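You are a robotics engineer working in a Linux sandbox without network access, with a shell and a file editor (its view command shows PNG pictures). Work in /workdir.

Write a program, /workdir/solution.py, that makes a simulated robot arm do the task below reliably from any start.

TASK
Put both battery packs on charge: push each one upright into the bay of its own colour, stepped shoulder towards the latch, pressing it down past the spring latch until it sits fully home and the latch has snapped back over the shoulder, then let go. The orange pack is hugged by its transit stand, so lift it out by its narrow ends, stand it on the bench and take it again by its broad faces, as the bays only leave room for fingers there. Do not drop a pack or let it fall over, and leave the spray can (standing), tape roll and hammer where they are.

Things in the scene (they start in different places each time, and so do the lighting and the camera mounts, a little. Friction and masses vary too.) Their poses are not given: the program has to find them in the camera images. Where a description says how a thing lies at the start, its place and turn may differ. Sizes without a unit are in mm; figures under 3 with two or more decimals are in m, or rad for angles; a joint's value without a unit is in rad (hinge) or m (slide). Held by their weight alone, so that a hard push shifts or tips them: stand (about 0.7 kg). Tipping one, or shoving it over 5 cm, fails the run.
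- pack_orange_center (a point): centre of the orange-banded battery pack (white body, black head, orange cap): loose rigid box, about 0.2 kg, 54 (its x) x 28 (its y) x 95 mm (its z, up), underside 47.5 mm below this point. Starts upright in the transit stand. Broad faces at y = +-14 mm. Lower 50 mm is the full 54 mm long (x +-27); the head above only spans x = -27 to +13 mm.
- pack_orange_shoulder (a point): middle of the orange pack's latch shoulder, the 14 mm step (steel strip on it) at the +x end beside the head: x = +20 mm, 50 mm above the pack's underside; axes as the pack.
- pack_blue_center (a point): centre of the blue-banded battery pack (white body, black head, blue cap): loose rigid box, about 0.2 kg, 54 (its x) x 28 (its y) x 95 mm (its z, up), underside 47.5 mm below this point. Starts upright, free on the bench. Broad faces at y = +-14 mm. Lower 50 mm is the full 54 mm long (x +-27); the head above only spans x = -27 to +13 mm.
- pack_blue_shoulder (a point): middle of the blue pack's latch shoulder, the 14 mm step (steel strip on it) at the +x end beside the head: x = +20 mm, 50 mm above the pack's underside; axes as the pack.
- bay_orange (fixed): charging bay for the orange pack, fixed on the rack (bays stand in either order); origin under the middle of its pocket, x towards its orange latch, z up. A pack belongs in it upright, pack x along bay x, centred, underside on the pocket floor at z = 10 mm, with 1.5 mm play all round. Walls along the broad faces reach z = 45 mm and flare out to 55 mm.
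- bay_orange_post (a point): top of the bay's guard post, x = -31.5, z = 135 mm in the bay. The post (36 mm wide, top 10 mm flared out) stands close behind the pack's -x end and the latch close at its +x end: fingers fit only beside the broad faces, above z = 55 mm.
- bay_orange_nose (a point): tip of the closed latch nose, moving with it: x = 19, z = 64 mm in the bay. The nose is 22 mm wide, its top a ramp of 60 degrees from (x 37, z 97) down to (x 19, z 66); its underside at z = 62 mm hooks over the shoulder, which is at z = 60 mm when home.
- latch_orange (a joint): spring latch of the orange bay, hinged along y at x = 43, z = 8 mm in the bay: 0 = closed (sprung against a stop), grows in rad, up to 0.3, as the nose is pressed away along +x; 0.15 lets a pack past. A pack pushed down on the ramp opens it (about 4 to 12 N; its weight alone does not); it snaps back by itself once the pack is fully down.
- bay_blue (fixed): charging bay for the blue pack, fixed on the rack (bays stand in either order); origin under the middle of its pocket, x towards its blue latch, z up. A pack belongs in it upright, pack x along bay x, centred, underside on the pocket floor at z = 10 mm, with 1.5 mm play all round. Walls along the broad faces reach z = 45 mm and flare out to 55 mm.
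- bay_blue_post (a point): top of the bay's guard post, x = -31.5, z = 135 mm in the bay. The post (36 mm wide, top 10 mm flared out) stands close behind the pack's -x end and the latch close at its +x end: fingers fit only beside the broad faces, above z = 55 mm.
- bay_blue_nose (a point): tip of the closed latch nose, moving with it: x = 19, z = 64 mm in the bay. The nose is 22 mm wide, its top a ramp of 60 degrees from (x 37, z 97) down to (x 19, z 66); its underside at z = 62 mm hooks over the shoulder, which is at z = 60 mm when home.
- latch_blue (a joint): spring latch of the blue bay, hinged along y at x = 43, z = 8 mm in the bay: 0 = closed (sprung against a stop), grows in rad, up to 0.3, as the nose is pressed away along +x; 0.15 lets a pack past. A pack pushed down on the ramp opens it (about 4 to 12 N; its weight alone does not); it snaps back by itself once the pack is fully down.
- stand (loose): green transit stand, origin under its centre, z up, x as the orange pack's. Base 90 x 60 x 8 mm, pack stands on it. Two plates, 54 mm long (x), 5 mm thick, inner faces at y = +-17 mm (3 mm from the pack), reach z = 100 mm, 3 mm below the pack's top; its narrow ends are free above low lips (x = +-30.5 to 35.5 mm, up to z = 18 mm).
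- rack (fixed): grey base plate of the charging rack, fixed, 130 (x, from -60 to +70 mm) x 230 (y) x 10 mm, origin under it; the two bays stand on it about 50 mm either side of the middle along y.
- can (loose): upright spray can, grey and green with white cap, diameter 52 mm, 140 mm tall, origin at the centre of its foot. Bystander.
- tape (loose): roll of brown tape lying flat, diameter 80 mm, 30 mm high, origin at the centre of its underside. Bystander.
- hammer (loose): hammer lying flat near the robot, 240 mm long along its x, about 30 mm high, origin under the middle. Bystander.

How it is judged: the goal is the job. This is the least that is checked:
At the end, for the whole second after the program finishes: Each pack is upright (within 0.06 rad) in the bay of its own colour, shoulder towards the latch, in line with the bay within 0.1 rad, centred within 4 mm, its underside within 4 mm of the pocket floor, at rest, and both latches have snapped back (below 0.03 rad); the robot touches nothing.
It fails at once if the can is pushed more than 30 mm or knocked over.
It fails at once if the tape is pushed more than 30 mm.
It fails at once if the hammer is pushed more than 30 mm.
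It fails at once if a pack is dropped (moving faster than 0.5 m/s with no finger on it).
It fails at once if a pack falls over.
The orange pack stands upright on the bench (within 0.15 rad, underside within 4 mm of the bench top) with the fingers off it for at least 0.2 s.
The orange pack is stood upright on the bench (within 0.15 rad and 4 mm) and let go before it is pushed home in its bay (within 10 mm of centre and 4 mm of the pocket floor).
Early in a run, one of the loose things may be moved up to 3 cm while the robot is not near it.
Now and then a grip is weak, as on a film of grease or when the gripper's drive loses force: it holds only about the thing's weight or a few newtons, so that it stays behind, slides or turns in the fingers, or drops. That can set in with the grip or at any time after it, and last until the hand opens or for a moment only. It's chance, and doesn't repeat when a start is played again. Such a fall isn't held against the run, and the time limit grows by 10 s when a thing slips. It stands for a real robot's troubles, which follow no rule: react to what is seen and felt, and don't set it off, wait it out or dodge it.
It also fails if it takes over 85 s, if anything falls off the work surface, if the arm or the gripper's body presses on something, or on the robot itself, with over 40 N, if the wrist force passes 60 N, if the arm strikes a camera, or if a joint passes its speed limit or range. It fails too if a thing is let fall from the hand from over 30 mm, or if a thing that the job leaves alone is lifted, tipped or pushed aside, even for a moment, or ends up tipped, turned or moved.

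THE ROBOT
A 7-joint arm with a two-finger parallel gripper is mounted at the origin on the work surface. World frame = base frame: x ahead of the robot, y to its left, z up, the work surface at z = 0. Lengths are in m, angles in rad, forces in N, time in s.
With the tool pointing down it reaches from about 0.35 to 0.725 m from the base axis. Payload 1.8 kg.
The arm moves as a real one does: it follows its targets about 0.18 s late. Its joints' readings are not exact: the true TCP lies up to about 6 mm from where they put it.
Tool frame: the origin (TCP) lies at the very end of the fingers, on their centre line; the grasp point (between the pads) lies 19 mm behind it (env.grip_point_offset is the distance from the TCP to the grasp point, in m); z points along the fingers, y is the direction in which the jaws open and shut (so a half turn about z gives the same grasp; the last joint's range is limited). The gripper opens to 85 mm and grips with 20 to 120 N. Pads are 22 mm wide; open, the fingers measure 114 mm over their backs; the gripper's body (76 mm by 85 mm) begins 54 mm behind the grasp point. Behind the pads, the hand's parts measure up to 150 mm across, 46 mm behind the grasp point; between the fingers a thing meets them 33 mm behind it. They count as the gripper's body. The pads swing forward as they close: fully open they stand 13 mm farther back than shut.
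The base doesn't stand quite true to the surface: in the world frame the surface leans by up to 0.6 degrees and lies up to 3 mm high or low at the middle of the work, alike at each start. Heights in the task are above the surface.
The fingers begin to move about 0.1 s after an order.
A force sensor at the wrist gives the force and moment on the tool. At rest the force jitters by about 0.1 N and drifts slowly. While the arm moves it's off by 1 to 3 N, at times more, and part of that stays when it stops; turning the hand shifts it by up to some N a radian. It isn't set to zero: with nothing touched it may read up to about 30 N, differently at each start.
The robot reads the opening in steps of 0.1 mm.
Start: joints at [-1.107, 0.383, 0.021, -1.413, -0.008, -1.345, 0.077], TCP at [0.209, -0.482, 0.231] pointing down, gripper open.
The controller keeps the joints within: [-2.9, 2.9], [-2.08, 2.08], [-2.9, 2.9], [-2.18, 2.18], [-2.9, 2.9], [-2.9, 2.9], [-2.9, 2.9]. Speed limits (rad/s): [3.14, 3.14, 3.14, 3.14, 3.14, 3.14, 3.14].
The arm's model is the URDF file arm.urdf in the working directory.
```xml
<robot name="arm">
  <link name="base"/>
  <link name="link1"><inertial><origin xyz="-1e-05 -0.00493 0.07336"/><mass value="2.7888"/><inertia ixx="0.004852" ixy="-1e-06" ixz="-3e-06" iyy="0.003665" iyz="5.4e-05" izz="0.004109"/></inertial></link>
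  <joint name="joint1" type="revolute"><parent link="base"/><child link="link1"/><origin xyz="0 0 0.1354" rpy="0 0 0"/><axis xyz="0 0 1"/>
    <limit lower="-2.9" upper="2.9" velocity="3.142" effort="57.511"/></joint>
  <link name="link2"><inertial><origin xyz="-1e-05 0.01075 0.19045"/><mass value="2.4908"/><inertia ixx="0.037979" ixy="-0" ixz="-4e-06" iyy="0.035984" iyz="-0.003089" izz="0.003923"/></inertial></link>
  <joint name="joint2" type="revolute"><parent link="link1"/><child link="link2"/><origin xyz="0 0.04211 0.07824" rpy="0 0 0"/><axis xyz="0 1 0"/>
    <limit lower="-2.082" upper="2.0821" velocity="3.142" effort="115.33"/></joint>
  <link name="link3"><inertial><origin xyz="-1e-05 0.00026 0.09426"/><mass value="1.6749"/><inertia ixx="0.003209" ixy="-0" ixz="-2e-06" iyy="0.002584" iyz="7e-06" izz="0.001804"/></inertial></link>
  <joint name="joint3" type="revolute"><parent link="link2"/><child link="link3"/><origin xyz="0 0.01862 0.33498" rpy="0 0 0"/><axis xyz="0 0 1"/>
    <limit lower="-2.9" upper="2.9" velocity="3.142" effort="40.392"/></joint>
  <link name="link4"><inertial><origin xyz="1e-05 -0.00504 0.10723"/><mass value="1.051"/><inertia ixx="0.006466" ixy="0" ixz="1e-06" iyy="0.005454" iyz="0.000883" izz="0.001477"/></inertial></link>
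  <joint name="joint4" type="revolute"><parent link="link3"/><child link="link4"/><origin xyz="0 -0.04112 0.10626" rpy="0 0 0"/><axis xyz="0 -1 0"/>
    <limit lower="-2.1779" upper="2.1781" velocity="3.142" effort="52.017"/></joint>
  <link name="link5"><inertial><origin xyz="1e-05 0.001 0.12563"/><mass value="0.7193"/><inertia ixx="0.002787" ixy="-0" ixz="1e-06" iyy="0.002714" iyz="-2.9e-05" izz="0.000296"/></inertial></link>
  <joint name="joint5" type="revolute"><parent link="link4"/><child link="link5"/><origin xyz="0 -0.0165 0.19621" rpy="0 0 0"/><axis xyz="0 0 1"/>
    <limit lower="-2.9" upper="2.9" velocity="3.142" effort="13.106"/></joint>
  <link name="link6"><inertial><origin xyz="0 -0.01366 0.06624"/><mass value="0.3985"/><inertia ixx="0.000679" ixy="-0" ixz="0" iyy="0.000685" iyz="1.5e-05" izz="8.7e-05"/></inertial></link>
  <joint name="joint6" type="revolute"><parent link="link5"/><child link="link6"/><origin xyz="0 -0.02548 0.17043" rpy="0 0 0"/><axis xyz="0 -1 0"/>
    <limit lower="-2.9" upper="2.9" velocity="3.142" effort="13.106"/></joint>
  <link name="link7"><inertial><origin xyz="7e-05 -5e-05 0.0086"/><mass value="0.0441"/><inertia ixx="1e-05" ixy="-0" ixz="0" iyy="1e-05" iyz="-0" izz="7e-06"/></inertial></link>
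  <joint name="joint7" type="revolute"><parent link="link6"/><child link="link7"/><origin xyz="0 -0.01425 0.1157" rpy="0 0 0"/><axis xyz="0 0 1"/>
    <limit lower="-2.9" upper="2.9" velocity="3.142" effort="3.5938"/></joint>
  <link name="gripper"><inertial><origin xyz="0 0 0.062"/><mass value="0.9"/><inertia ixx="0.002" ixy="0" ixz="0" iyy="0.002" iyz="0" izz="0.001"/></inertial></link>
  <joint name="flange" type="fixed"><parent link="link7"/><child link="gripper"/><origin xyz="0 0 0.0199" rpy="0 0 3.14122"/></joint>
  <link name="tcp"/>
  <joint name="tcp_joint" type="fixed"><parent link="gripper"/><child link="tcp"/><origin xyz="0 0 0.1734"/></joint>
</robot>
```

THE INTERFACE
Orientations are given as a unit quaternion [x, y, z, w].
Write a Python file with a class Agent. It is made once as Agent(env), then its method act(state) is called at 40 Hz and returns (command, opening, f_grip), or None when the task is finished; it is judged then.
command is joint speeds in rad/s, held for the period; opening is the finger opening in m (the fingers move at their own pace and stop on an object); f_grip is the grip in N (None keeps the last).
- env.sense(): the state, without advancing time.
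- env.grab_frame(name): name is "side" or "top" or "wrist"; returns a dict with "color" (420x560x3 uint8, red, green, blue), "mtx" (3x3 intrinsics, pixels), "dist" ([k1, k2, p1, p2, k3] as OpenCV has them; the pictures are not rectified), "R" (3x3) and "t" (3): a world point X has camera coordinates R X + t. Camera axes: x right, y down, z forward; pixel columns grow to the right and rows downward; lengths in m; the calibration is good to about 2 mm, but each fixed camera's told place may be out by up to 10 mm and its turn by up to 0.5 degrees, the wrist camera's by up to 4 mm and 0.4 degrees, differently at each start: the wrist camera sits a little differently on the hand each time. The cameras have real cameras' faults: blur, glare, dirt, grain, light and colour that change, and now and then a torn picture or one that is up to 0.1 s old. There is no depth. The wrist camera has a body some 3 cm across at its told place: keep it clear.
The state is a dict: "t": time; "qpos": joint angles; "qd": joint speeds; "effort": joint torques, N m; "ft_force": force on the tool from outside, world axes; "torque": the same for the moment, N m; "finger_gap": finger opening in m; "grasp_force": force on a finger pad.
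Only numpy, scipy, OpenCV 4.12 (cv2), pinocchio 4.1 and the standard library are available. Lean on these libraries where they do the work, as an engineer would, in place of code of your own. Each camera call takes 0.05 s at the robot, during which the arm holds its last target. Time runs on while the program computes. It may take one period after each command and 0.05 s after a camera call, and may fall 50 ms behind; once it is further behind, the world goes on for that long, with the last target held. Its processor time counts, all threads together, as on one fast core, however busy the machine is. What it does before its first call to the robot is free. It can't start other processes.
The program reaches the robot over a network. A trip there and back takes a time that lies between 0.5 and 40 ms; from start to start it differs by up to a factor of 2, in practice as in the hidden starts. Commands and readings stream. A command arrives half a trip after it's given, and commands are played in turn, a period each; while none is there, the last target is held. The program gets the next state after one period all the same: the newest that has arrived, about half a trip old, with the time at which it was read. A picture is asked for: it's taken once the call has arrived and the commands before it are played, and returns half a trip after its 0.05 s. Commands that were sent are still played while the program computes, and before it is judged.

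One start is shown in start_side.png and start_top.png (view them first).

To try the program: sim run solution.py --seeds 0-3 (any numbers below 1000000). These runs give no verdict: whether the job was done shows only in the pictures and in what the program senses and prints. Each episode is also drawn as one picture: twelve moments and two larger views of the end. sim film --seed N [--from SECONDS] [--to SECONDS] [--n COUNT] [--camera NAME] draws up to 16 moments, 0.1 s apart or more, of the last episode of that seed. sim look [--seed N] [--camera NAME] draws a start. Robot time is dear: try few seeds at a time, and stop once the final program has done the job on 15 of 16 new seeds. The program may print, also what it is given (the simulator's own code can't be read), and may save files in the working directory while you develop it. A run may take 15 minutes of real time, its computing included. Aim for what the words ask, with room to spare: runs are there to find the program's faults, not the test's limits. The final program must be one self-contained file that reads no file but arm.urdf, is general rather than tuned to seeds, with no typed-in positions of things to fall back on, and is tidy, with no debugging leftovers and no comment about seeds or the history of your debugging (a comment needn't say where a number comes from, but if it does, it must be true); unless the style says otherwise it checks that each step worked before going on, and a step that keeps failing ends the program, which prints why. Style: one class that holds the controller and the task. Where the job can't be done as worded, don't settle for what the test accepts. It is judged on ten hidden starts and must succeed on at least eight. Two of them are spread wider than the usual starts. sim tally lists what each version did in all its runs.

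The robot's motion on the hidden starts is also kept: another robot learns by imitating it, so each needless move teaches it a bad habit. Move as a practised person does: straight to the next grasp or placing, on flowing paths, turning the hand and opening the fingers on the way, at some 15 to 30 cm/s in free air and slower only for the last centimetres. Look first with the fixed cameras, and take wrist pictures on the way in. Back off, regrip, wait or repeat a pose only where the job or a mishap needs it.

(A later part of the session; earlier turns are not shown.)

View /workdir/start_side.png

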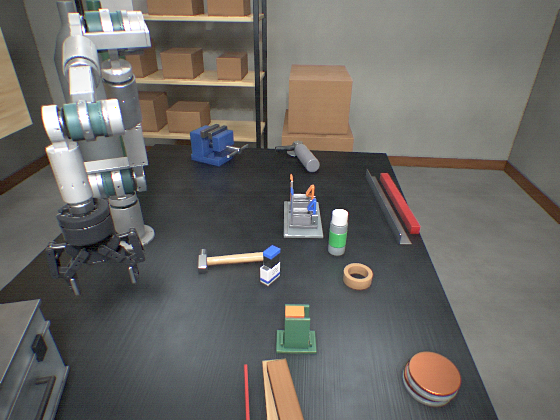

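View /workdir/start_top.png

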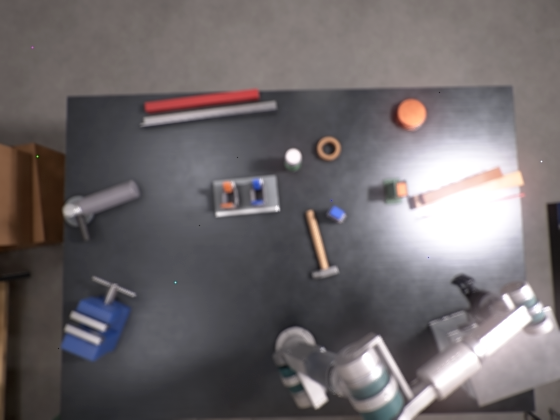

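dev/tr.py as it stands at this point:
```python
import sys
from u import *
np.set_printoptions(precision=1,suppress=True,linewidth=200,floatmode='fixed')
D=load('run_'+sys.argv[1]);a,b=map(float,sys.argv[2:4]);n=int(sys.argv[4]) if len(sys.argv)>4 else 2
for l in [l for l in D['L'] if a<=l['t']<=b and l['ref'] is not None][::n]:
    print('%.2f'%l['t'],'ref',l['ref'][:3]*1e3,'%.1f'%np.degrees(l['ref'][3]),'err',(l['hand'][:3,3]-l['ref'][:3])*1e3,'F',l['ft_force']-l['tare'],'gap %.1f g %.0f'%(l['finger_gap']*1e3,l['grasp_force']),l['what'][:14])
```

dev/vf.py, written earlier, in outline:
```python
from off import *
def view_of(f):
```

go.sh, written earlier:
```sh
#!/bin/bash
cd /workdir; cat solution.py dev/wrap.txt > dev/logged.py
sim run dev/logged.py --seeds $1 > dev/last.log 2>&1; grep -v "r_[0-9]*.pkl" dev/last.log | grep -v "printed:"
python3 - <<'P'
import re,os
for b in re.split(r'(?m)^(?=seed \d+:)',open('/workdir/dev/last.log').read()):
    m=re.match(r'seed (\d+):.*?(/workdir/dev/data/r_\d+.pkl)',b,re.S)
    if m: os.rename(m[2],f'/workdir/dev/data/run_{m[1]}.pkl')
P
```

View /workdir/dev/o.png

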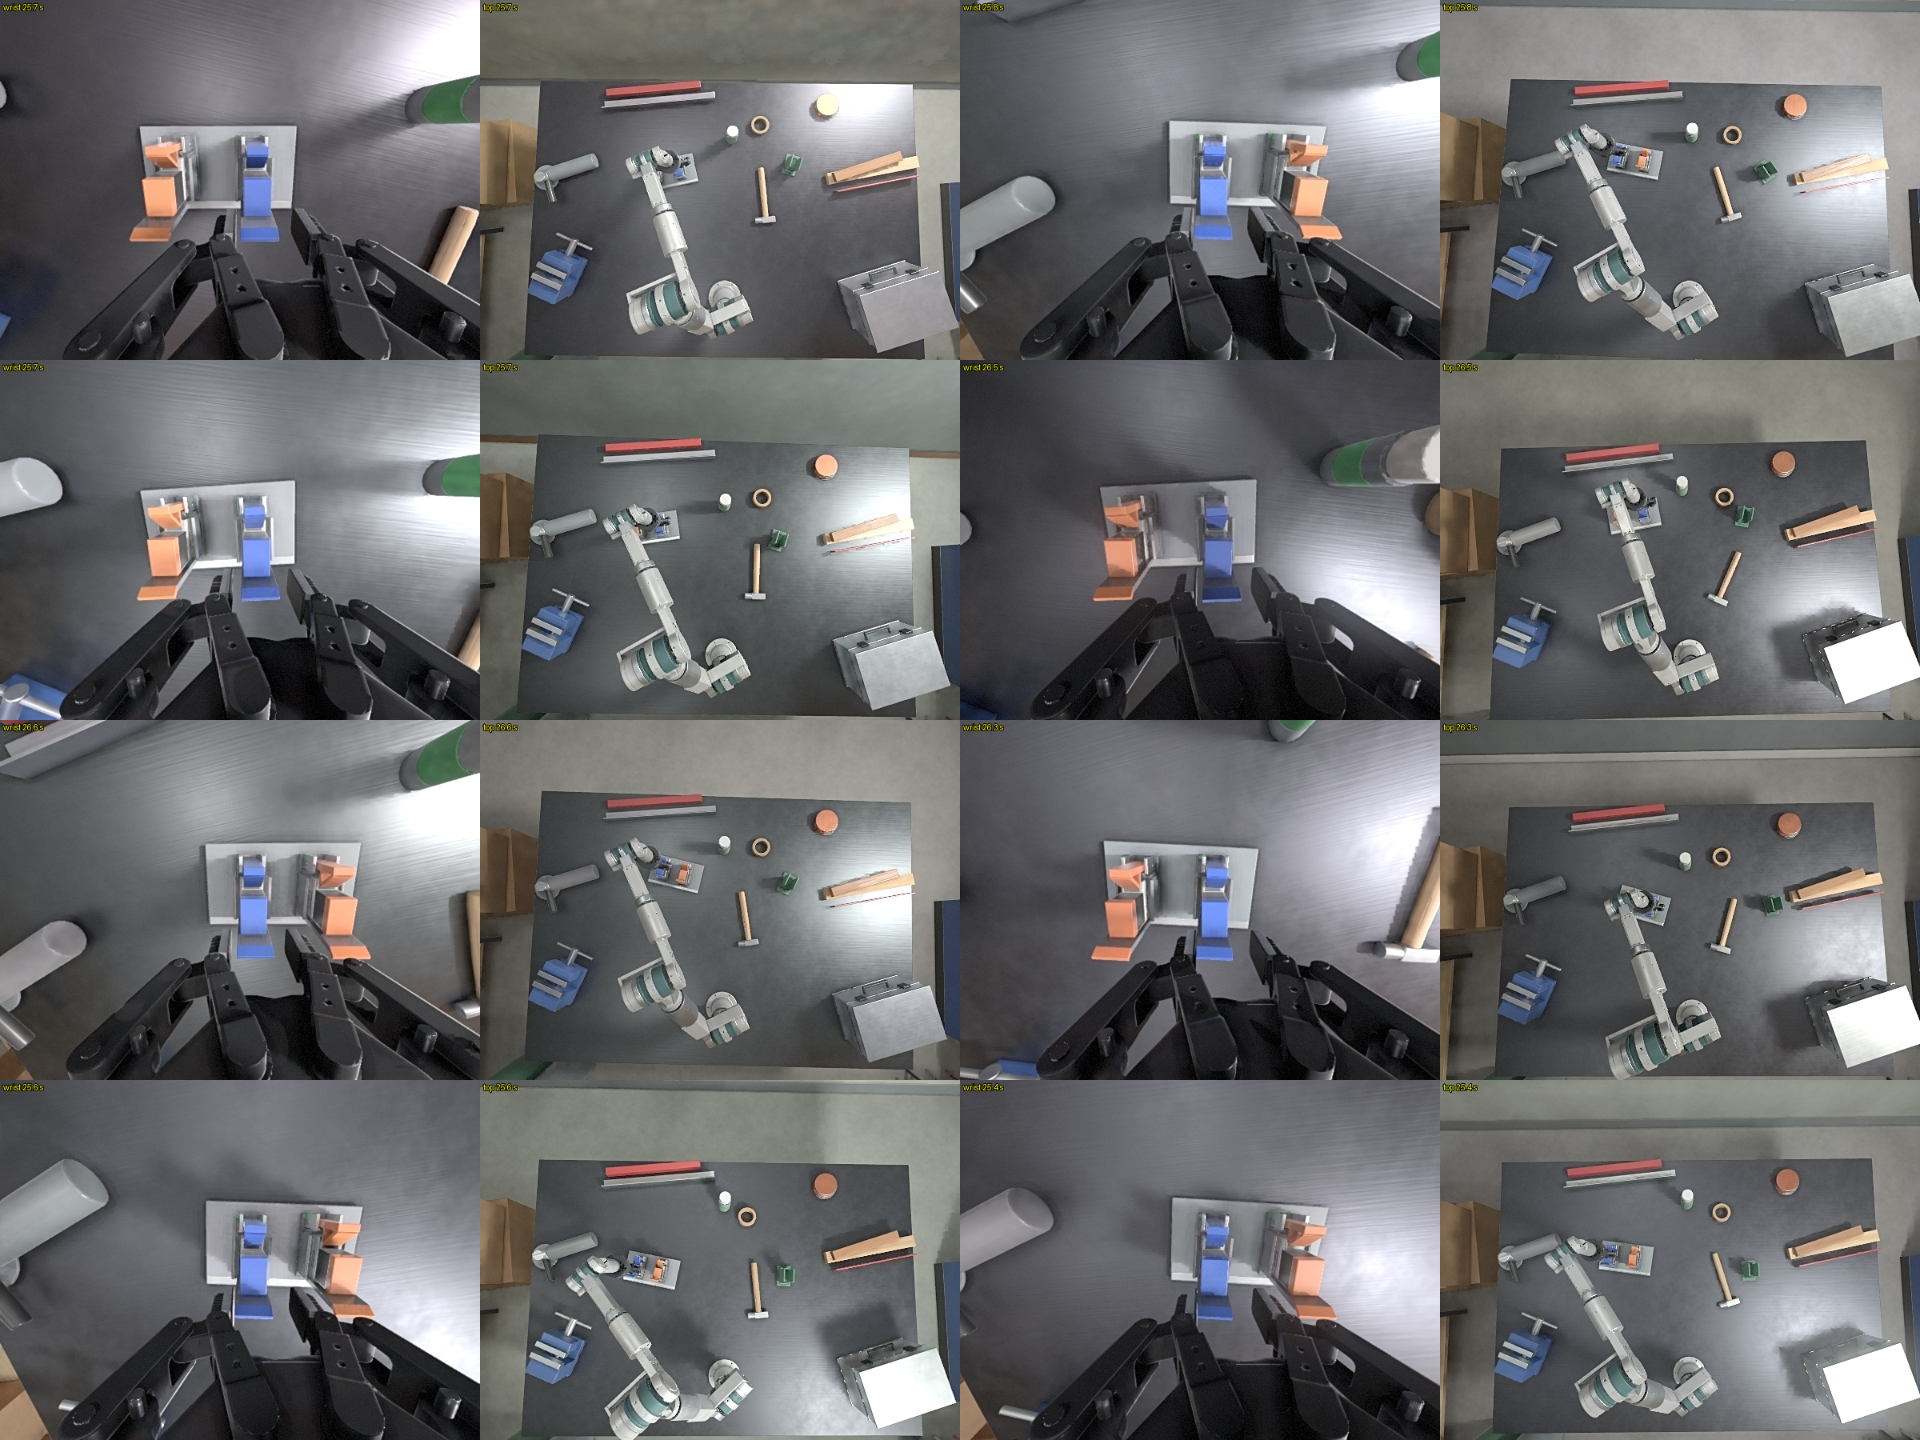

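```bash
cd /workdir/dev; python3 tr.py 9 13.8 15 3; cat > t_flip.py <<'E'
from vf import *
for s in range(18):
    D=load(f'start_{s}');a=Agent(Env(D));run(a.take_overview());q1,a.stand=run(a.find_stand());q2,a.rack=run(a.find_rack());q3,B=run(a.find_blue());qc,C=run(a.find_can())
    def two(m,T): return [round(a.match(v,m,T,.015)[0]-max(a.match(v,m,X,.015)[0] for X in a.turned(T,np.pi+np.radians([-10,0,10]))),3) for v in a.views]
    print(s,np.round([q1,q2,q3,qc],2),'stand',two(a.stand_model,a.stand),'blue',two(a.pack_model[BLUE],B),show(B)[5],show(C)[:2])
E
OMP_NUM_THREADS=1 python3 t_flip.py; python3 vf.py 13:12,13 9:12,9 10:12,13
```

View /workdir/dev/w.png

```text
13.81 ref [600.5 282.4  81.3] 6.8 err [-0.4 -0.3  4.2] F [ 0.5 -0.2 -1.7] gap 27.0 g 70 pressing the o
13.88 ref [600.5 282.4  80.2] 6.8 err [-0.4 -0.4  3.3] F [ 0.1 -0.1  0.4] gap 27.0 g 70 pressing the o
13.96 ref [600.5 282.3  79.2] 6.8 err [-0.4 -0.3  3.4] F [-0.2 -0.5  0.2] gap 27.0 g 70 pressing the o
14.03 ref [600.5 282.3  78.1] 6.8 err [-0.2 -0.3  2.6] F [ 0.4  0.2 -1.1] gap 27.0 g 69 pressing the o
14.11 ref [600.5 282.3  77.1] 6.8 err [-0.2 -0.5  3.0] F [ 0.0  0.0 -0.2] gap 27.0 g 69 pressing the o
14.18 ref [600.5 282.3  76.0] 6.8 err [-0.2 -0.4  3.2] F [-0.9 -0.2  1.9] gap 27.0 g 69 pressing the o
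14.26 ref [600.5 282.3  75.0] 6.8 err [ 0.1 -0.3  4.2] F [-1.4 -0.2  3.8] gap 27.0 g 69 pressing the o
14.33 ref [600.5 282.3  73.9] 6.8 err [ 0.3 -0.1  5.1] F [-1.5 -0.6  6.8] gap 27.0 g 70 pressing the o
14.41 ref [600.5 282.3  72.9] 6.8 err [0.5 0.2 5.9] F [-1.7 -1.5  8.8] gap 27.0 g 71 pressing the o
14.48 ref [600.5 282.3  71.8] 6.8 err [0.9 0.3 6.4] F [-1.7 -1.5  9.3] gap 27.0 g 72 pressing the o
14.56 ref [600.5 282.3  71.0] 6.8 err [1.4 0.2 6.4] F [-1.0 -0.5  9.6] gap 27.0 g 74 pressing the o
14.63 ref [600.5 282.3  70.7] 6.8 err [1.7 0.3 6.0] F [-1.1 -0.7 10.1] gap 27.0 g 76 pressing the o
14.71 ref [600.5 282.3  70.5] 6.8 err [1.9 0.3 5.4] F [-0.8 -1.0 10.3] gap 27.0 g 78 pressing the o
14.78 ref [600.5 282.3  75.2] 6.8 err [2.1 0.4 0.0] F [-0.6 -0.6  9.6] gap 27.1 g 72 pressing the o
14.95 ref [600.5 282.3  75.2] 6.8 err [ 2.2  0.3 -1.0] F [-0.3 -0.3  9.3] gap 27.2 g 71 letting go
0 [0.7  0.7  0.64 0.8 ] stand [0.044, -0.0] blue [0.158, 0.21] -165.0 [674.7 -37.6]
1 [0.6  0.69 0.81 0.87] stand [0.116, -0.017] blue [0.125, 0.051] 60.0 [672.1  -1.1]
2 [0.67 0.74 0.78 0.91] stand [0.118, -0.005] blue [0.124, 0.142] 20.0 [715.   32.8]
3 [0.7  0.68 0.86 0.9 ] stand [0.077, 0.073] blue [0.071, 0.239] -65.0 [722.5 -21.4]
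4 [0.57 0.73 0.83 0.87] stand [0.037, -0.016] blue [0.136, 0.062] 160.0 [704.6   4.2]
5 [0.71 0.75 0.72 0.88] stand [0.042, 0.006] blue [0.044, 0.231] -70.0 [729.6 -24.2]
6 [0.58 0.69 0.73 0.87] stand [0.119, 0.087] blue [0.157, 0.192] 25.0 [695.6 -22.2]
7 [0.58 0.7  0.77 0.87] stand [0.105, -0.019] blue [0.048, 0.226] -65.0 [691.9   7.5]
8 [0.65 0.67 0.79 0.89] stand [0.1, 0.087] blue [0.113, 0.224] -10.0 [651.  -10.1]
9 [0.73 0.78 0.89 0.89] stand [0.055, 0.01] blue [0.123, 0.142] 145.0 [731.7  16.7]
10 [0.63 0.69 0.8  0.91] stand [0.111, 0.052] blue [0.024, 0.234] -95.0 [706.2  18.8]
11 [0.5  0.74 0.72 0.88] stand [0.073, -0.018] blue [0.149, 0.152] 165.0 [659.4  24.8]
12 [0.65 0.72 0.85 0.89] stand [0.055, -0.023] blue [0.105, -0.015] 0.0 [737.6  12.7]
13 [0.67 0.74 0.9  0.92] stand [0.086, 0.018] blue [0.179, 0.125] -160.0 [749.9   5.2]
14 [0.6  0.79 0.87 0.91] stand [0.054, 0.012] blue [0.074, 0.039] 100.0 [676.   17.7]
15 [0.76 0.65 0.85 0.9 ] stand [0.11, 0.031] blue [0.065, 0.052] 30.0 [727.5 -47. ]
16 [0.72 0.75 0.85 0.88] stand [0.057, 0.023] blue [0.039, -0.003] 55.0 [692.8 -18.7]
17 [0.56 0.72 0.74 0.88] stand [0.132, 0.004] blue [0.076, -0.036] 95.0 [685.5   5.9]
```

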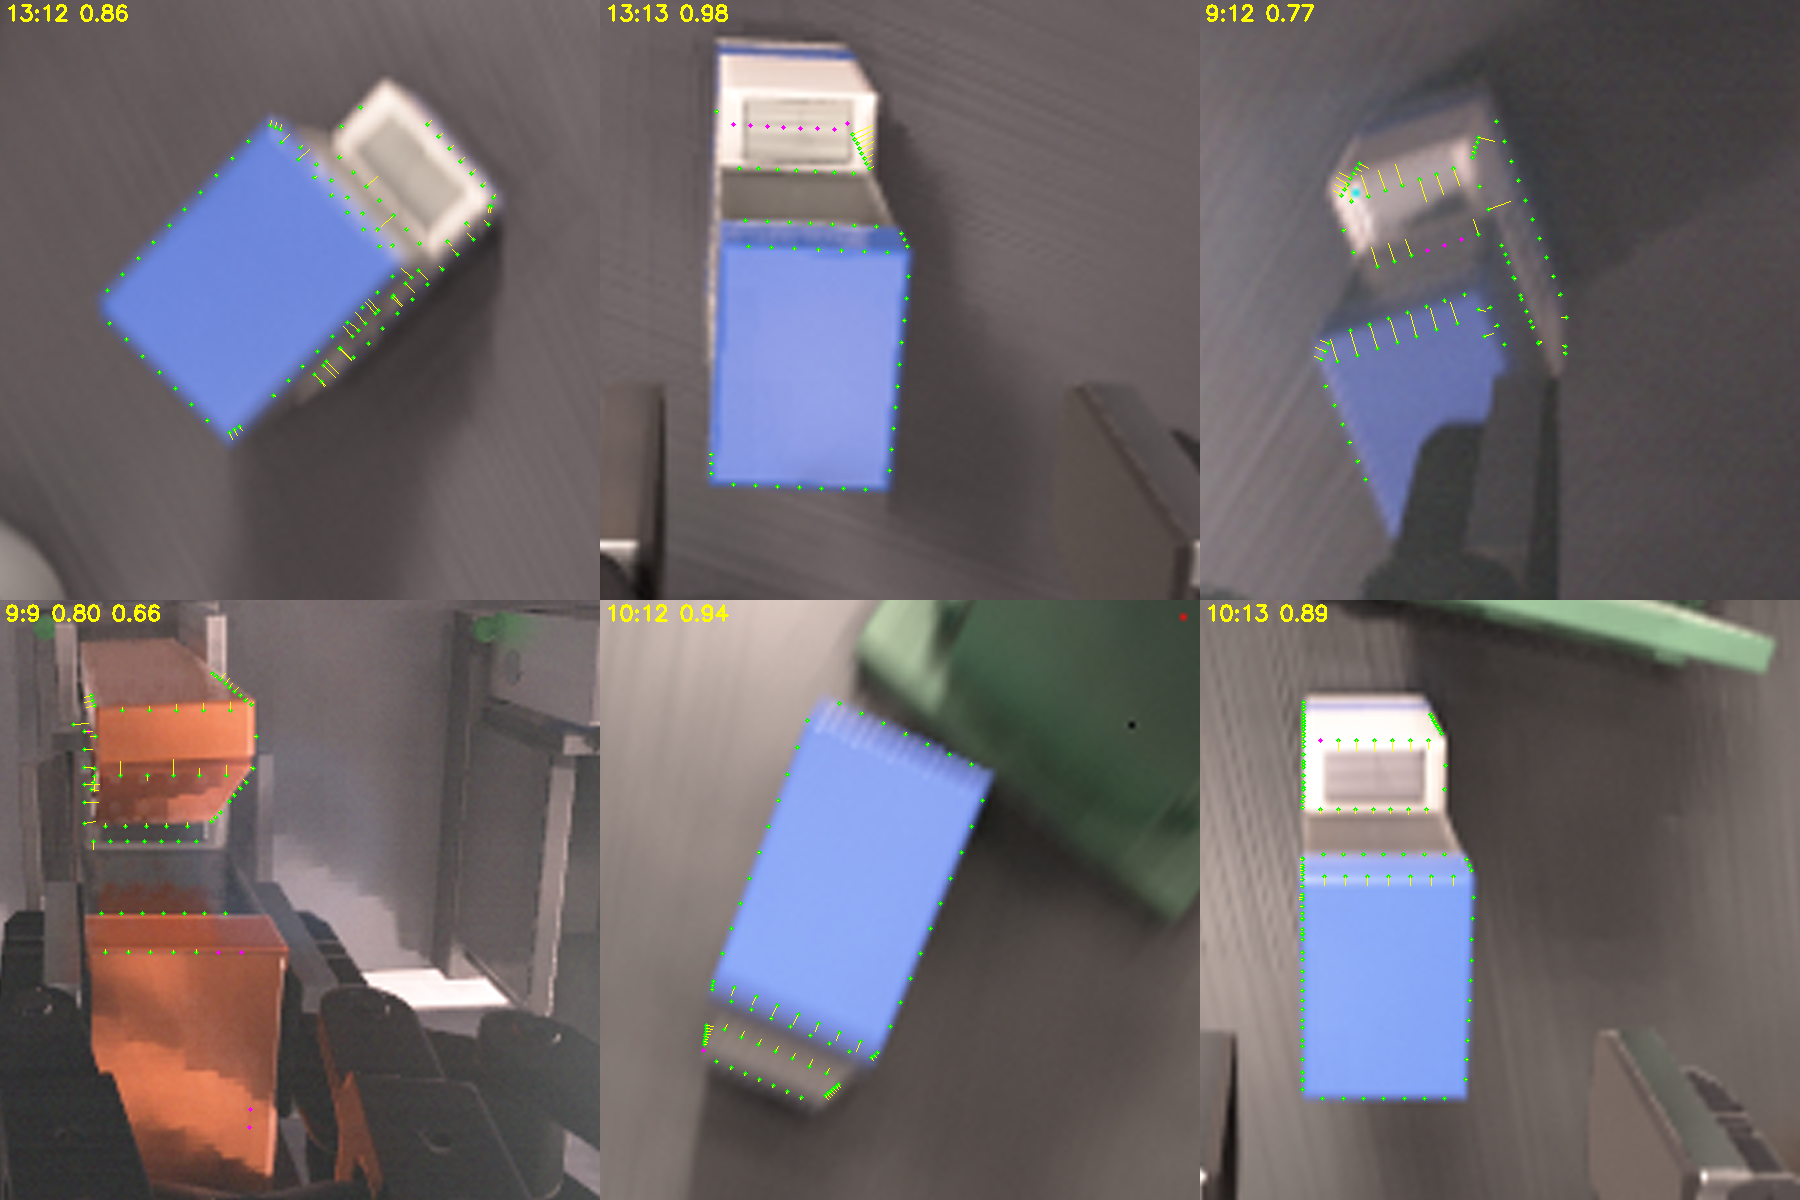

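```bash
cd /workdir && cat -n solution.py | sed -n 1,520p
```

```bash
cd /workdir && cat -n solution.py | sed -n 520,1100p
```

```bash
cd /workdir && cat dev/go.sh dev/wrap.txt dev/msg.py dev/tr.py dev/vf.py dev/off.py; ls . dev; sim tally
```

```text
     1	"""Puts the orange and the blue battery pack on charge.
     2	
     3	The fixed cameras give the layout of the bench. On the way in to each grasp and each bay, models
     4	of the parts are fitted to the edges in wrist pictures, and the wrist force guards every descent.
     5	The task is a chain of generators, in which each `yield` lets one control period pass.
     6	"""
     7	import time
     8	
     9	import cv2
    10	import numpy as np
    11	import pinocchio as pin
    12	
    13	DT = 0.025
    14	MM = 1e-3
    15	
    16	BENCH, ORANGE, BLUE, GREEN, WHITE, BLACK, GREY, HAND = range(8)
    17	PAINT = np.float32([[60, 60, 60], [235, 125, 55], [50, 90, 200], [65, 150, 95],
    18	                    [215, 215, 215], [35, 35, 35], [130, 130, 130], [40, 40, 40]])
    19	NAMES = {ORANGE: "orange", BLUE: "blue"}
    20	
    21	# A pack's frame lies under the middle of its underside, x towards the shoulder.
    22	PACK_HEIGHT = 95 * MM
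    23	HEAD_X = -7 * MM
    24	GRIP_HEIGHT = 64 * MM
    25	STAND_FLOOR = 8 * MM
    26	RACK_TOP = 10 * MM
    27	LATCH_HINGE = np.array([43, 0, 8]) * MM
    28	# Heights of a pack's underside in the bay.
    29	POST_TOP, RAMP, POCKET_FLOOR = 135 * MM, 80 * MM, 10 * MM
    30	
    31	GOOD_FIT, SURE_FIT = 0.65, 0.82
    32	
    33	START_JOINTS = np.array([-1.107, 0.383, 0.021, -1.413, -0.008, -1.345, 0.077])
    34	BROAD, NARROW = 28 * MM, 40 * MM             # the head's width between its broad faces and its narrow ends
    35	GRIP_FORCE = 80.0
    36	FREE_SPEED = 0.28
    37	CREEP = 0.014
    38	TURN_SPEED = 1.8
    39	TRIES = 4
    40	
    41	CELL = 5 * MM
    42	CELLS = np.stack(np.meshgrid(np.arange(0.15, 0.85, CELL), np.arange(-0.55, 0.55, CELL), indexing="ij"), -1)
    43	CELL_RADIUS = np.linalg.norm(CELLS, axis=2)
    44	WITHIN_REACH = (CELL_RADIUS > 0.32) & (CELL_RADIUS < 0.76)
    45	
    46	
    47	def pose(x=0.0, y=0.0, z=0.0, yaw=0.0):
    48	    T = np.eye(4)
    49	    T[:3, :3] = pin.rpy.rpyToMatrix(0.0, 0.0, float(yaw))
    50	    T[:3, 3] = x, y, z
    51	    return T
    52	
    53	
    54	def transform(T, points):
    55	    return points @ T[:3, :3].T + T[:3, 3]
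    56	
    57	
    58	def heading(T):
    59	    return np.arctan2(T[1, 0], T[0, 0])
    60	
    61	
    62	def lean(T):
    63	    return np.arccos(np.clip(T[2, 2], -1, 1))
    64	
    65	
    66	def wrap(angle):
    67	    return (angle + np.pi) % (2 * np.pi) - np.pi
    68	
    69	
    70	def box(x0, x1, y0, y1, z0, z1, paint):
    71	    """A prism: anticlockwise outline in x and z, its y range (all in mm), and its paint."""
    72	    return [(x0, z0), (x1, z0), (x1, z1), (x0, z1)], y0, y1, paint
    73	
    74	
    75	def first(items):
    76	    return items[0]
    77	
    78	
    79	def trials(x=(0,), y=(0,), z=(0,), roll=(0,), pitch=(0,), yaw=(0,), give=(0,)):
    80	    """All combinations of changes to a pose: along its axes (mm), about them (degrees), and in its give."""
    81	    changes = np.stack(np.meshgrid(x, y, z, roll, pitch, yaw, give), -1).reshape(-1, 7)
    82	    return changes * ([MM] * 3 + [np.pi / 180] * 3 + [1])
    83	
    84	
    85	def span(limit, step):
    86	    return np.arange(-limit, limit + step / 2, step)
    87	
    88	
    89	inv, norm = np.linalg.inv, np.linalg.norm
    90	DOWN = np.diag([1.0, -1.0, -1.0, 1.0])
    91	
    92	# For each kind of fit: the spread of the least squares and the trials of the vote (see Agent.fit).
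    93	STANDING = ([0.01, 0.01, 0.003, 0.01, 0.01, 0.1, 1.0],
    94	            trials(x=span(12, 1.5), y=span(12, 1.5), z=span(4, 4), yaw=span(8, 4)))
    95	RACK = ([0.01, 0.01, 0.003, 0.012, 0.012, 0.1, 0.003],
    96	        trials(x=span(14, 2), y=span(14, 2), z=span(4, 4), yaw=span(4, 2), give=span(3, 3) * MM))
    97	BETWEEN_PADS = {BROAD: ([0.0025, 0.001, 0.0025, 0.008, 0.012, 0.008, 1.0],
    98	                        trials(x=span(10, 1), z=span(24, 2), pitch=span(8, 2))),
    99	                NARROW: ([0.001, 0.0025, 0.0025, 0.012, 0.008, 0.008, 1.0],
   100	                         trials(y=span(10, 1), z=span(24, 2), roll=span(8, 2)))}
   101	LATCH = ([0.5 * MM] * 3 + [0.003] * 3 + [0.03], trials(y=span(3, 1), give=np.arange(-0.04, 0.2, 0.008)))
   102	
   103	
   104	class Agent:
   105	    def __init__(self, env):
   106	        cv2.setNumThreads(1)
   107	        self.env = env
   108	        self.arm = pin.buildModelFromUrdf("arm.urdf")
   109	        self.arm_data = self.arm.createData()
   110	        self.tcp_frame = self.arm.getFrameId("tcp")
   111	        self.pack_model = {c: self.solid(self.pack_prisms(c)) for c in NAMES}
   112	        self.stand_model = self.solid(self.pack_prisms(ORANGE) + self.stand_prisms())
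   113	        self.can_model = self.solid(self.can_prisms(), False)
   114	        self.empty_stand_model = self.solid(self.stand_prisms(), False)
   115	        self.latch_model = {c: self.solid(self.latch_prisms(c)) for c in NAMES}
   116	        for latch in self.latch_model.values():
   117	            latch["give"] = np.cross([0, 1, 0], latch["points"] - LATCH_HINGE)
   118	        self.rack_model = self.orange_y = None
   119	
   120	        self.views = None                        # the latest pictures of the fixed cameras
   121	        self.told_mount = self.mount = None      # the wrist camera's pose on the hand
   122	        self.stand = self.rack = self.can = None
   123	        self.bench = 0.0                         # the bench's height, as last measured
   124	        self.packs = {}                          # where each pack stands, or stood before it was gripped
   125	        self.facing_known = set()                # packs whose shoulder the wrist camera has told apart
   126	        self.charging = []                       # packs that are latched in their bays
   127	        self.held = None                         # the held pack's pose in the tool frame
   128	        self.held_colour = self.held_width = None
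   129	        self.firm_at = 0.0                       # when the grip was last felt to be firm
   130	
   131	        # The hand's reference, its speed and its goal: x, y, z, yaw, and a small tilt about x and y.
   132	        self.ref = self.goal = self.target = None
   133	        self.speed = np.zeros(6)
   134	        self.z_speed = None                      # None while travelling over the obstacles
   135	        self.opening = 0.085
   136	        self.state = self.hand = self.tare = None
   137	        self.forces = []
   138	        self.period_start = 0.0
   139	        self.task = self.run()
   140	
   141	    def act(self, state):
   142	        self.period_start = time.process_time()
   143	        self.state, self.hand = state, self.fk(state["qpos"])
   144	        if state["grasp_force"] > GRIP_FORCE / 2 or self.held is None:
   145	            self.firm_at = state["t"]
   146	        self.forces = self.forces[-7:] + [np.array(state["ft_force"])]
   147	        try:
   148	            next(self.task)
   149	        except StopIteration:
   150	            return None
   151	        if self.ref is None:
   152	            return np.zeros(7), self.opening, GRIP_FORCE
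   153	        self.advance_reference()
   154	        return self.joint_speeds(), self.opening, GRIP_FORCE
   155	
   156	    # ---------------------------------------------------------------- models
   157	
   158	    @staticmethod
   159	    def pack_prisms(colour):
   160	        return [box(-27, 27, -14, 14, 0, 6, WHITE), box(-27, 27, -14, 14, 6, 15.5, colour),
   161	                box(-27, 27, -14, 14, 15.5, 50, WHITE), box(-27, 13, -14, 14, 50, 82, BLACK),
   162	                box(-27, 13, -14, 14, 82, 95, colour)]
   163	
   164	    @staticmethod
   165	    def stand_prisms():
   166	        """The stand, in the frame of the pack that stands in it."""
   167	        return [box(-45, 45, -30, 30, -8, 0, GREEN), box(-27, 27, 17, 22, 0, 92, GREEN),
   168	                box(-27, 27, -22, -17, 0, 92, GREEN)]
   169	
   170	    @staticmethod
   171	    def can_prisms():
   172	        """The can, with its axis along y."""
   173	        ring = np.radians(np.arange(0, 360, 45))
   174	        return [([(r * np.cos(a), r * np.sin(a)) for a in ring], y0, y1, paint) for r, y0, y1, paint in
   175	                ((27, 0, 30, GREY), (27, 30, 80, GREEN), (27, 80, 108, GREY), (23, 108, 140, WHITE))]
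   176	
   177	    @staticmethod
   178	    def latch_prisms(colour, y=0.0):
   179	        nose = [(19, 62), (39, 62), (39, 97), (37, 97), (19, 66)]
   180	        return [(nose, y - 11, y + 11, colour), box(39, 46.3, y - 11, y + 11, 60, 97.7, colour),
   181	                box(39, 46.3, y - 11, y + 11, 10, 60, HAND)]
   182	
   183	    def rack_prisms(self, orange_y):
   184	        """The rack, in a frame midway between its bays; the orange bay lies at orange_y (mm)."""
   185	        prisms = [box(-60, 70, -115, 115, -10, 0, GREY)]
   186	        flare = [(-28.3, 124.5), (-34.6, 134.7), (-37.4, 132.9), (-32, 123.6)]
   187	        for colour, y in ((ORANGE, orange_y), (BLUE, -orange_y)):
   188	            prisms += self.latch_prisms(colour, y)
   189	            prisms += [(flare, y - 18, y + 18, colour), box(-34, -28.5, y - 18, y + 18, 0, 123, GREY)]
   190	        return prisms
   191	
   192	    @staticmethod
   193	    def hand_prisms(gap):
   194	        """Rough shape of the hand in the tool frame: it only marks what the hand hides."""
   195	        half = gap / MM / 2
   196	        tip = -13 * (half / 42.5) ** 2.5
   197	        prisms = [box(-40, 32, -80, 80, -140, -100, HAND)]
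   198	        for side in (-1, 1):
   199	            prisms += [box(-12, 12, *sorted((side * (half - 0.5), side * (half + 15))), -100, tip + 1, HAND),
   200	                       box(-14, 14, *sorted((side * (half - 2), side * 75)), -100, tip - 37, HAND)]
   201	        return prisms
   202	
   203	    @staticmethod
   204	    def solid(prisms, with_edges=True):
   205	        """Face planes of convex prisms for casting rays, and points along their edges."""
   206	        planes = np.tile([0, 0, 0, 1.0], (len(prisms), 2 + max(len(p[0]) for p in prisms), 1))
   207	        corners, points, tangents, paints = [], [], [], []
   208	        for i, (outline, y0, y1, paint) in enumerate(prisms):
   209	            planes[i, :2] = [0, -1, 0, -y0 * MM], [0, 1, 0, y1 * MM]
   210	            for k, ((xa, za), (xb, zb)) in enumerate(zip(outline, outline[1:] + outline[:1])):
   211	                normal = np.array([zb - za, 0, xa - xb]) / np.hypot(zb - za, xa - xb)
   212	                planes[i, k + 2] = *normal, normal @ [xa, 0, za] * MM
   213	                a0, a1, b0, b1 = np.array([[xa, y0, za], [xa, y1, za], [xb, y0, zb], [xb, y1, zb]]) * MM
   214	                corners += [a0, a1]
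   215	                if with_edges and paint not in (GREY, HAND):
   216	                    for a, b in ((a0, b0), (a1, b1), (a0, a1)):
   217	                        count = int(np.clip(norm(b - a) / (4 * MM), 1, 10))
   218	                        points += list(np.linspace(a, b, count + 2)[1:-1])
   219	                        tangents += [(b - a) / (count + 1)] * count
   220	                        paints += [paint] * count
   221	        points = np.array(points)
   222	        faces = np.rint(2 * planes[..., :3]).astype(int) @ [25, 5, 1]    # parallel faces share a number
   223	        return dict(planes=planes, faces=faces, paint=np.array([p[3] for p in prisms]), corners=np.array(corners),
   224	                    points=points, tangents=np.array(tangents), point_paint=np.array(paints),
   225	                    give=np.zeros_like(points), creases=True)
   226	
   227	    def set_rack(self, orange_y):
   228	        self.orange_y = orange_y
   229	        self.rack_model = self.solid(self.rack_prisms(orange_y / MM))
   230	        self.rack_model["give"][:, 1] = np.where(self.rack_model["point_paint"] == ORANGE, 1, -1)
   231	        self.rack_model["creases"] = False
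   232	
   233	    def bay(self, colour):
   234	        return self.rack @ pose(y=self.orange_y if colour == ORANGE else -self.orange_y)
   235	
   236	    def in_bay(self, colour, pack):
   237	        x, y, z = (inv(self.bay(colour)) @ pack)[:3, 3]
   238	        return np.hypot(x, y) < 0.015 and z < POST_TOP and lean(pack) < 0.3
   239	
   240	    def in_stand(self, colour):
   241	        pack = self.packs[colour]
   242	        return colour == ORANGE and norm(pack[:2, 3] - self.stand[:2, 3]) < 0.015 and lean(pack) < 0.3
   243	
   244	    # ---------------------------------------------------------------- pictures
   245	
   246	    def picture(self, camera):
   247	        """A white-balanced picture with its calibration."""
   248	        view = dict(self.env.grab_frame(camera))
   249	        grey = np.median(view["color"][::8, ::8].reshape(-1, 3), axis=0) + 8
   250	        view["rgb"] = view["color"] * np.float32(grey.mean() / grey)
   251	        view["floor"] = np.float32(0.3 * grey.mean())
   252	        view["dist"] = np.asarray(view["dist"], float)
   253	        place = np.eye(4)
   254	        place[:3, :3], place[:3, 3] = view["R"].T, -view["R"].T @ view["t"]
   255	        if camera == "wrist":
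   256	            state = self.env.sense()
   257	            if self.mount is None:
   258	                self.told_mount = self.mount = inv(self.fk(state["qpos"])) @ place
   259	            view["hand"] = place @ inv(self.told_mount)
   260	            view["fingers"] = self.solid(self.hand_prisms(state["finger_gap"]), False), view["hand"]
   261	            place = view["hand"] @ self.mount
   262	        view["place"] = place
   263	        return view
   264	
   265	    @staticmethod
   266	    def project(view, points):
   267	        local = (points - view["place"][:3, 3]) @ view["place"][:3, :3]
   268	        flat = local[..., :2] / np.maximum(local[..., 2:], 1e-3)
   269	        k1, k2, _, _, k3 = view["dist"]
   270	        if k1:
   271	            r2 = np.minimum((flat * flat).sum(-1, keepdims=True), 1.2)
   272	            flat = flat * (1 + r2 * (k1 + r2 * (k2 + r2 * k3)))
   273	        return flat * np.diag(view["mtx"])[:2] + view["mtx"][:2, 2]
   274	
   275	    @staticmethod
   276	    def cast(view, pixels, scene):
   277	        """Depth, paint and face number of what the pixels' rays hit among the (model, pose) pairs."""
   278	        rays = np.ones((pixels.size // 2, 3), np.float32)
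   279	        if len(rays):
   280	            rays[:, :2] = cv2.undistortPoints(pixels.reshape(-1, 1, 2), view["mtx"], view["dist"])[:, 0]
   281	        depth, paint, face = np.full(len(rays), np.inf), np.full(len(rays), BENCH), np.zeros(len(rays), int)
   282	        for model, T in scene:
   283	            eye = inv(T) @ view["place"]
   284	            normals = model["planes"][..., :3]
   285	            slope = np.float32(normals @ eye[:3, :3]) @ rays.T
   286	            slope[slope == 0] = 1e-9
   287	            reach = np.float32(model["planes"][..., 3] - normals @ eye[:3, 3])[..., None] / slope
< truncated lines 288-301 >
...@staticmethod
   302	    def tone(rgb, floor=20.0, brightness=0.25):
   303	        """Log colour with the brightness played down, so that light and shade matter little."""
   304	        return np.log(rgb + np.float32(floor)) @ np.float32(np.eye(3) - (1 - brightness) / 3)
   305	
   306	    # ---------------------------------------------------------------- coarse search
   307	
   308	    def match(self, view, model, T, radius):
   309	        """Slides a drawing of the model over the picture: best correlation and the shift on the bench."""
   310	        corners = self.project(view, transform(T, model["corners"]))
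   311	        top = transform(T, model["corners"]).mean(0)
   312	        top[2] = 0.8 * transform(T, model["corners"])[:, 2].max()
   313	        along = (self.project(view, top + MM * np.eye(3)[:2]) - self.project(view, top)).T / MM
   314	        step = max(1, int(np.sqrt(np.prod(np.ptp(corners, axis=0))) / 36))
   315	        margin = int(radius * norm(along, 2) / step) + 1
   316	        low, high = corners.min(0) - 3 * step, corners.max(0) + 3 * step
   317	        if norm(high - low) > 600:
   318	            return 0.0, np.zeros(2)
   319	        grid = np.stack(np.meshgrid(*(np.arange(a - margin * step, b + margin * step, step)
   320	                                      for a, b in zip(low, high))), -1)
   321	        inner = grid[margin:-margin, margin:-margin]
   322	        drawing = PAINT[self.cast(view, inner, [(model, T)])[1]].reshape(*inner.shape[:2], 3)
   323	        drawing = self.tone(cv2.GaussianBlur(drawing, (0, 0), 0.8), brightness=0.4)
   324	        seen = self.tone(cv2.GaussianBlur(self.sample(view["rgb"], grid), (0, 0), 0.6), view["floor"], 0.4)
   325	        _, score, _, at = cv2.minMaxLoc(cv2.matchTemplate(seen, drawing, cv2.TM_CCOEFF_NORMED))
   326	        return score, np.linalg.solve(along, (np.array(at) - margin) * step)
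   327	
   328	    def search(self, views, model, poses, radius):
   329	        """The one of the poses that, shifted by up to the radius, best explains the pictures."""
   330	        best = -np.inf, None
   331	        for T in poses:
   332	            scores, shifts = zip(*(self.match(view, model, T, radius) for view in views))
   333	            if np.mean(scores) > best[0]:
   334	                shift = np.average(shifts, axis=0, weights=np.maximum(scores, 0.01) ** 2)
   335	                best = np.mean(scores), pose(*shift) @ T
   336	            yield from self.breathe()
   337	        return best
   338	
   339	    @staticmethod
   340	    def turned(T, turns):
   341	        """A pack's pose, turned about the vertical through its head."""
   342	        head = pose(*transform(T, np.array([HEAD_X, 0, GRIP_HEIGHT])))
   343	        return [head @ pose(yaw=turn) @ inv(head) @ T for turn in turns]
   344	
   345	    def take_overview(self):
   346	        """Pictures of both fixed cameras, with maps of how much each pixel shows of each paint."""
   347	        views = [self.picture("side"), self.picture("top")]
   348	        for view in views:
   349	            smooth = cv2.GaussianBlur(view["rgb"], (0, 0), 1.2)
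   350	            small = np.uint8(np.clip(cv2.resize(smooth, None, fx=0.25, fy=0.25), 0, 255))
   351	            ground = np.float32(cv2.resize(cv2.medianBlur(small, 15), smooth.shape[1::-1]))
   352	            change = np.log(smooth + view["floor"]) - np.log(ground + view["floor"])
   353	            yield from self.breathe()
   354	            brighter = cv2.transform(change, np.full((1, 3), 1 / 3))
   355	            chroma = change - brighter[..., None]
   356	            strength = cv2.transform(chroma * chroma, np.ones((1, 3)))
   357	            view["maps"] = {WHITE: np.tanh(np.maximum(brighter, 0) / 0.5)}
   358	            tinted = strength > max(0.13 ** 2, 12 * np.median(strength[::4, ::4]))
   359	            view["busy"] = cv2.morphologyEx(np.float32((brighter > 0.2) | tinted), cv2.MORPH_OPEN, np.ones((3, 3)))
   360	            for paint in (ORANGE, BLUE, GREEN):
   361	                hue = self.tone(PAINT[paint], brightness=0)
   362	                amount = cv2.transform(chroma, hue[None] / norm(hue))
   363	                amount -= 0.8 * np.sqrt(np.maximum(strength - amount ** 2, 0))
   364	                spread = cv2.dilate(np.tanh(np.maximum(amount, 0) / 0.2), np.ones((4, 4)))
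   365	                view["maps"][paint] = cv2.GaussianBlur(spread, (0, 0), 1.5)
   366	                yield from self.breathe()
   367	        self.views = views
   368	
   369	    def evidence(self, paint, height):
   370	        """For each cell of the bench, how surely both fixed cameras see the paint at that height."""
   371	        points = np.dstack([CELLS, np.full(CELLS.shape[:2], height)])
   372	        side, top = (self.sample(view["maps"][paint], self.project(view, points)) for view in self.views)
   373	        return np.sqrt((side + 0.03) * (top + 0.1))
   374	
   375	    @staticmethod
   376	    def peaks(score, count):
   377	        score = score.copy()
   378	        for _ in range(count):
   379	            at = CELLS[np.unravel_index(score.argmax(), score.shape)]
   380	            score[norm(CELLS - at, axis=2) < 0.04] = 0
   381	            yield at
   382	
   383	    def find_pack(self, model, score, height):
   384	        """Tries the likeliest places for a standing pack at all turns."""
   385	        found = []
   386	        for x, y in self.peaks(score * WITHIN_REACH, 3):
   387	            turns = self.turned(pose(x - HEAD_X, y, height), np.radians(np.arange(0, 360, 20)))
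   388	            found.append((yield from self.search(self.views, model, turns, 0.018)))
   389	            if found[-1][0] > 0.55:
   390	                break
   391	        _, T = max(found, key=lambda f: f[0])
   392	        return (yield from self.search(self.views, model, self.turned(T, np.radians(span(15, 5))), 0.015))
   393	
   394	    def find_stand(self):
   395	        green = cv2.GaussianBlur(self.evidence(GREEN, 0.04), (0, 0), 2)
   396	        score = green * self.evidence(ORANGE, STAND_FLOOR + PACK_HEIGHT)
   397	        return (yield from self.find_pack(self.stand_model, score, STAND_FLOOR))
   398	
   399	    def find_rack(self):
   400	        """Looks for the coloured latches and post tops of both bays together."""
   401	        marks = []
   402	        for colour, side in ((ORANGE, 1), (BLUE, -1)):
   403	            marks += [(np.log(self.evidence(colour, RACK_TOP + z)), np.array([x, side * 0.05, 0]))
   404	                      for x, z in ((0.034, 0.088), (-0.033, 0.13))]
   405	            yield from self.breathe()
   406	        best = -np.inf, None, None
   407	        for yaw in np.radians(np.arange(0, 360, 10)):
   408	            for order in (1, -1):
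   409	                shifts = [np.rint(transform(pose(yaw=yaw), at * [1, order, 1])[:2] / CELL) for _, at in marks]
   410	                score = sum(np.roll(mark, -shift.astype(int), (0, 1)) for (mark, _), shift in zip(marks, shifts))
   411	                score[~WITHIN_REACH] = -np.inf
   412	                if score.max() > best[0]:
   413	                    x, y = CELLS[np.unravel_index(score.argmax(), score.shape)]
   414	                    best = score.max(), pose(x, y, RACK_TOP, yaw), order
   415	            yield from self.breathe()
   416	        self.set_rack(0.05 * best[2])
   417	        turns = [best[1] @ pose(yaw=turn) for turn in np.radians(np.arange(-12, 13, 4))]
   418	        return (yield from self.search(self.views, self.rack_model, turns, 0.02))
   419	
   420	    def find_blue(self):
   421	        score = self.evidence(BLUE, PACK_HEIGHT - 0.005) * (self.distance_to_rack() > 0.01)
   422	        return (yield from self.find_pack(self.pack_model[BLUE], score, 0.0))
   423	
   424	    def find_can(self):
   425	        score = self.evidence(GREEN, 0.055) * cv2.GaussianBlur(self.evidence(WHITE, 0.135), (0, 0), 1.5)
   426	        x, y = next(self.peaks(score * (norm(CELLS - self.stand[:2, 3], axis=2) > 0.06), 1))
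   427	        upright = pose(x, y)
   428	        upright[:3, :3] = pin.rpy.rpyToMatrix(np.pi / 2, 0.0, 0.0)
   429	        return (yield from self.search(self.views, self.can_model, [upright], 0.03))
   430	
   431	    def distance_to_rack(self):
   432	        local = (CELLS - self.rack[:2, 3]) @ self.rack[:2, :2]
   433	        return norm(np.maximum(np.abs(local - [0.005, 0]) - [0.065, 0.115], 0), axis=2)
   434	
   435	    # ---------------------------------------------------------------- fitting edges
   436	
   437	    def pixels_and_normals(self, view, points, tangents):
   438	        pixels = self.project(view, points)
   439	        along = self.project(view, points + tangents) - pixels
   440	        return pixels, along[:, ::-1] * [-1, 1] / (norm(along, axis=1, keepdims=True) + 1e-12)
   441	
   442	    def outline(self, view, model, T, others):
   443	        """The model's edge points that should show: index, weight, and the step in hue across each.
   444	
   445	        The step is zero where only the brightness changes, as on a crease or between two greys.
   446	        """
   447	        scene = [(model, T), view["fingers"], *others]
   448	        points = transform(T, model["points"])
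   449	        pixels, normals = self.pixels_and_normals(view, points, model["tangents"] @ T[:3, :3].T)
   450	        length = norm(self.project(view, points + model["tangents"] @ T[:3, :3].T) - pixels, axis=1)
   451	        depth = transform(inv(view["place"]), points)[:, 2]
   452	        kept = np.flatnonzero((pixels > 6).all(1) & (pixels < np.array(view["rgb"].shape[1::-1]) - 7).all(1))
   453	        kept = kept[self.cast(view, pixels[kept], scene)[0] > depth[kept] - 0.5 * MM]
   454	        across = pixels[kept, None] + np.array([[-1.8], [-0.2], [0.2], [1.8]]) * normals[kept, None]
   455	        paint, face = (values.reshape(-1, 4) for values in self.cast(view, across, scene)[1:])
   456	        hues = self.tone(PAINT, brightness=0)
   457	        step = hues[paint[:, 2]] - hues[paint[:, 1]]
   458	        coloured = norm(step, axis=1) > 0.1
   459	        patch = paint + len(PAINT) * face * (~coloured[:, None] & model["creases"])
   460	        clean = ((patch[:, 0] == patch[:, 1]) & (patch[:, 2] == patch[:, 3]) & (patch[:, 1] != patch[:, 2])
   461	                 & (paint != HAND).all(1) & (paint == model["point_paint"][kept, None]).any(1)
   462	                 & ~np.isin(paint, (BENCH, BLACK, GREY)).all(1))
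   463	        step = step * (coloured / (norm(step, axis=1) + 1e-9))[:, None]
   464	        weight = np.minimum(length[kept] / 4, 1.5) * np.where(coloured, 1.0, 0.5)
   465	        return kept[clean], weight[clean], step[clean]
   466	
   467	    def edge_profiles(self, view, pixels, normals, step, reach):
   468	        """Colours along each normal in half pixels, and how much each place looks like the expected edge."""
   469	        line = pixels[:, None] + np.arange(-reach - 2, reach + 2.1, 0.5)[:, None] * normals[:, None]
   470	        along = (normals[:, ::-1] * [1, -1])[:, None]
   471	        colours = sum(self.sample(view["rgb"], line + k * along) for k in (-1.2, 0, 1.2)) / 3
   472	        level = np.log(colours + view["floor"])
   473	        rise = level[:, 7:-1] - level[:, 1:-7]
   474	        contrast = np.where(step.any(1)[:, None], np.einsum("nsc,nc->ns", rise, step), np.abs(rise.mean(2)) * 0.7)
   475	        return colours, np.log1p(np.maximum(contrast - 0.02, 0) / 0.05)
   476	
   477	    def find_edges(self, view, pixels, normals, step, reach):
   478	        """How far along each normal the expected edge lies, and whether it was seen at all."""
   479	        colours, response = self.edge_profiles(view, pixels, normals, step, reach)
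   480	        offsets = np.arange(-reach, reach + 0.1, 0.5)
   481	        best, rows = (response * (1 - 0.3 * (offsets / reach) ** 2)).argmax(1), np.arange(len(pixels))
   482	        # The share of the far side's colour within a short window places the edge between pixels.
   483	        window = colours[rows[:, None], best[:, None] + np.arange(9)]
   484	        jump = window[:, -1] - window[:, 0]
   485	        share = np.einsum("nsc,nc->ns", window - window[:, :1], jump) / ((jump ** 2).sum(1)[:, None] + 1e-6)
   486	        return offsets[best] + 0.5 * (4.5 - np.clip(share, 0, 1).sum(1)), response[rows, best] > 0.5
   487	
   488	    def vote(self, view, model, T, others, trials):
   489	        """The one of the trial changes of pose and give that lays the outline on the strongest edges."""
   490	        kept, weight, step = self.outline(view, model, T, others)
   491	        if len(kept) < 12:
   492	            return np.zeros(7)
   493	        every = slice(None, None, len(kept) // 90 + 1)
   494	        kept, weight, step, reach = kept[every], weight[every], step[every], 28
   495	        local = model["points"][kept]
   496	        pixels, normals = self.pixels_and_normals(view, transform(T, local), model["tangents"][kept] @ T[:3, :3].T)
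   497	        response = self.edge_profiles(view, pixels, normals, step, reach)[1]
   498	        response = cv2.GaussianBlur(response, (7, 1), 1.5) * weight[:, None] / weight.sum()
   499	        response[:, [0, -1]] = 0
   500	        # A point's offset along its normal is a ratio of two terms, both linear in the change.
   501	        eye = inv(view["place"]) @ T
   502	        moves = np.concatenate([np.broadcast_to(np.eye(3)[:, None], (3, *local.shape)),
   503	                                np.cross(np.eye(3)[:, None], local), model["give"][None, kept]]) @ eye[:3, :3].T
   504	        seen_at = transform(eye, local)
   505	        sideways = ((moves[..., :2] - moves[..., 2:] * seen_at[:, :2] / seen_at[:, 2:]) * normals).sum(2)
   506	        offsets = view["mtx"][0, 0] * (trials @ sideways) / (seen_at[:, 2] + trials @ moves[..., 2])
   507	        index = np.clip(2 * (offsets + reach) + 0.5, 0, 4 * reach).astype(int)
   508	        score = response[np.arange(len(kept)), index].sum(1)
   509	        unlikely = np.square(trials / (np.abs(trials).max(0) + 1e-9)).sum(1)
   510	        return trials[(score * (1 - 0.03 * np.minimum(unlikely * 8, 1 + unlikely))).argmax()]
   511	
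   512	    def fit(self, view, model, prior, spread, trials, others=()):
   513	        """Fits the model to the edges in a wrist picture: a vote among the trials, then least squares.
   514	
   515	        `spread` is the prior's uncertainty: along and about the model's axes, then in its `give`.
   516	        It is overruled where the vote lands far outside it.
   517	        Returns the share of the outline that was found in place, the pose, and the give taken up.
   518	        """
   519	        change = self.vote(view, model, prior, others, trials)
   520	        T, give = prior @ pin.exp6(change[:6]).homogeneous, change[6]
```

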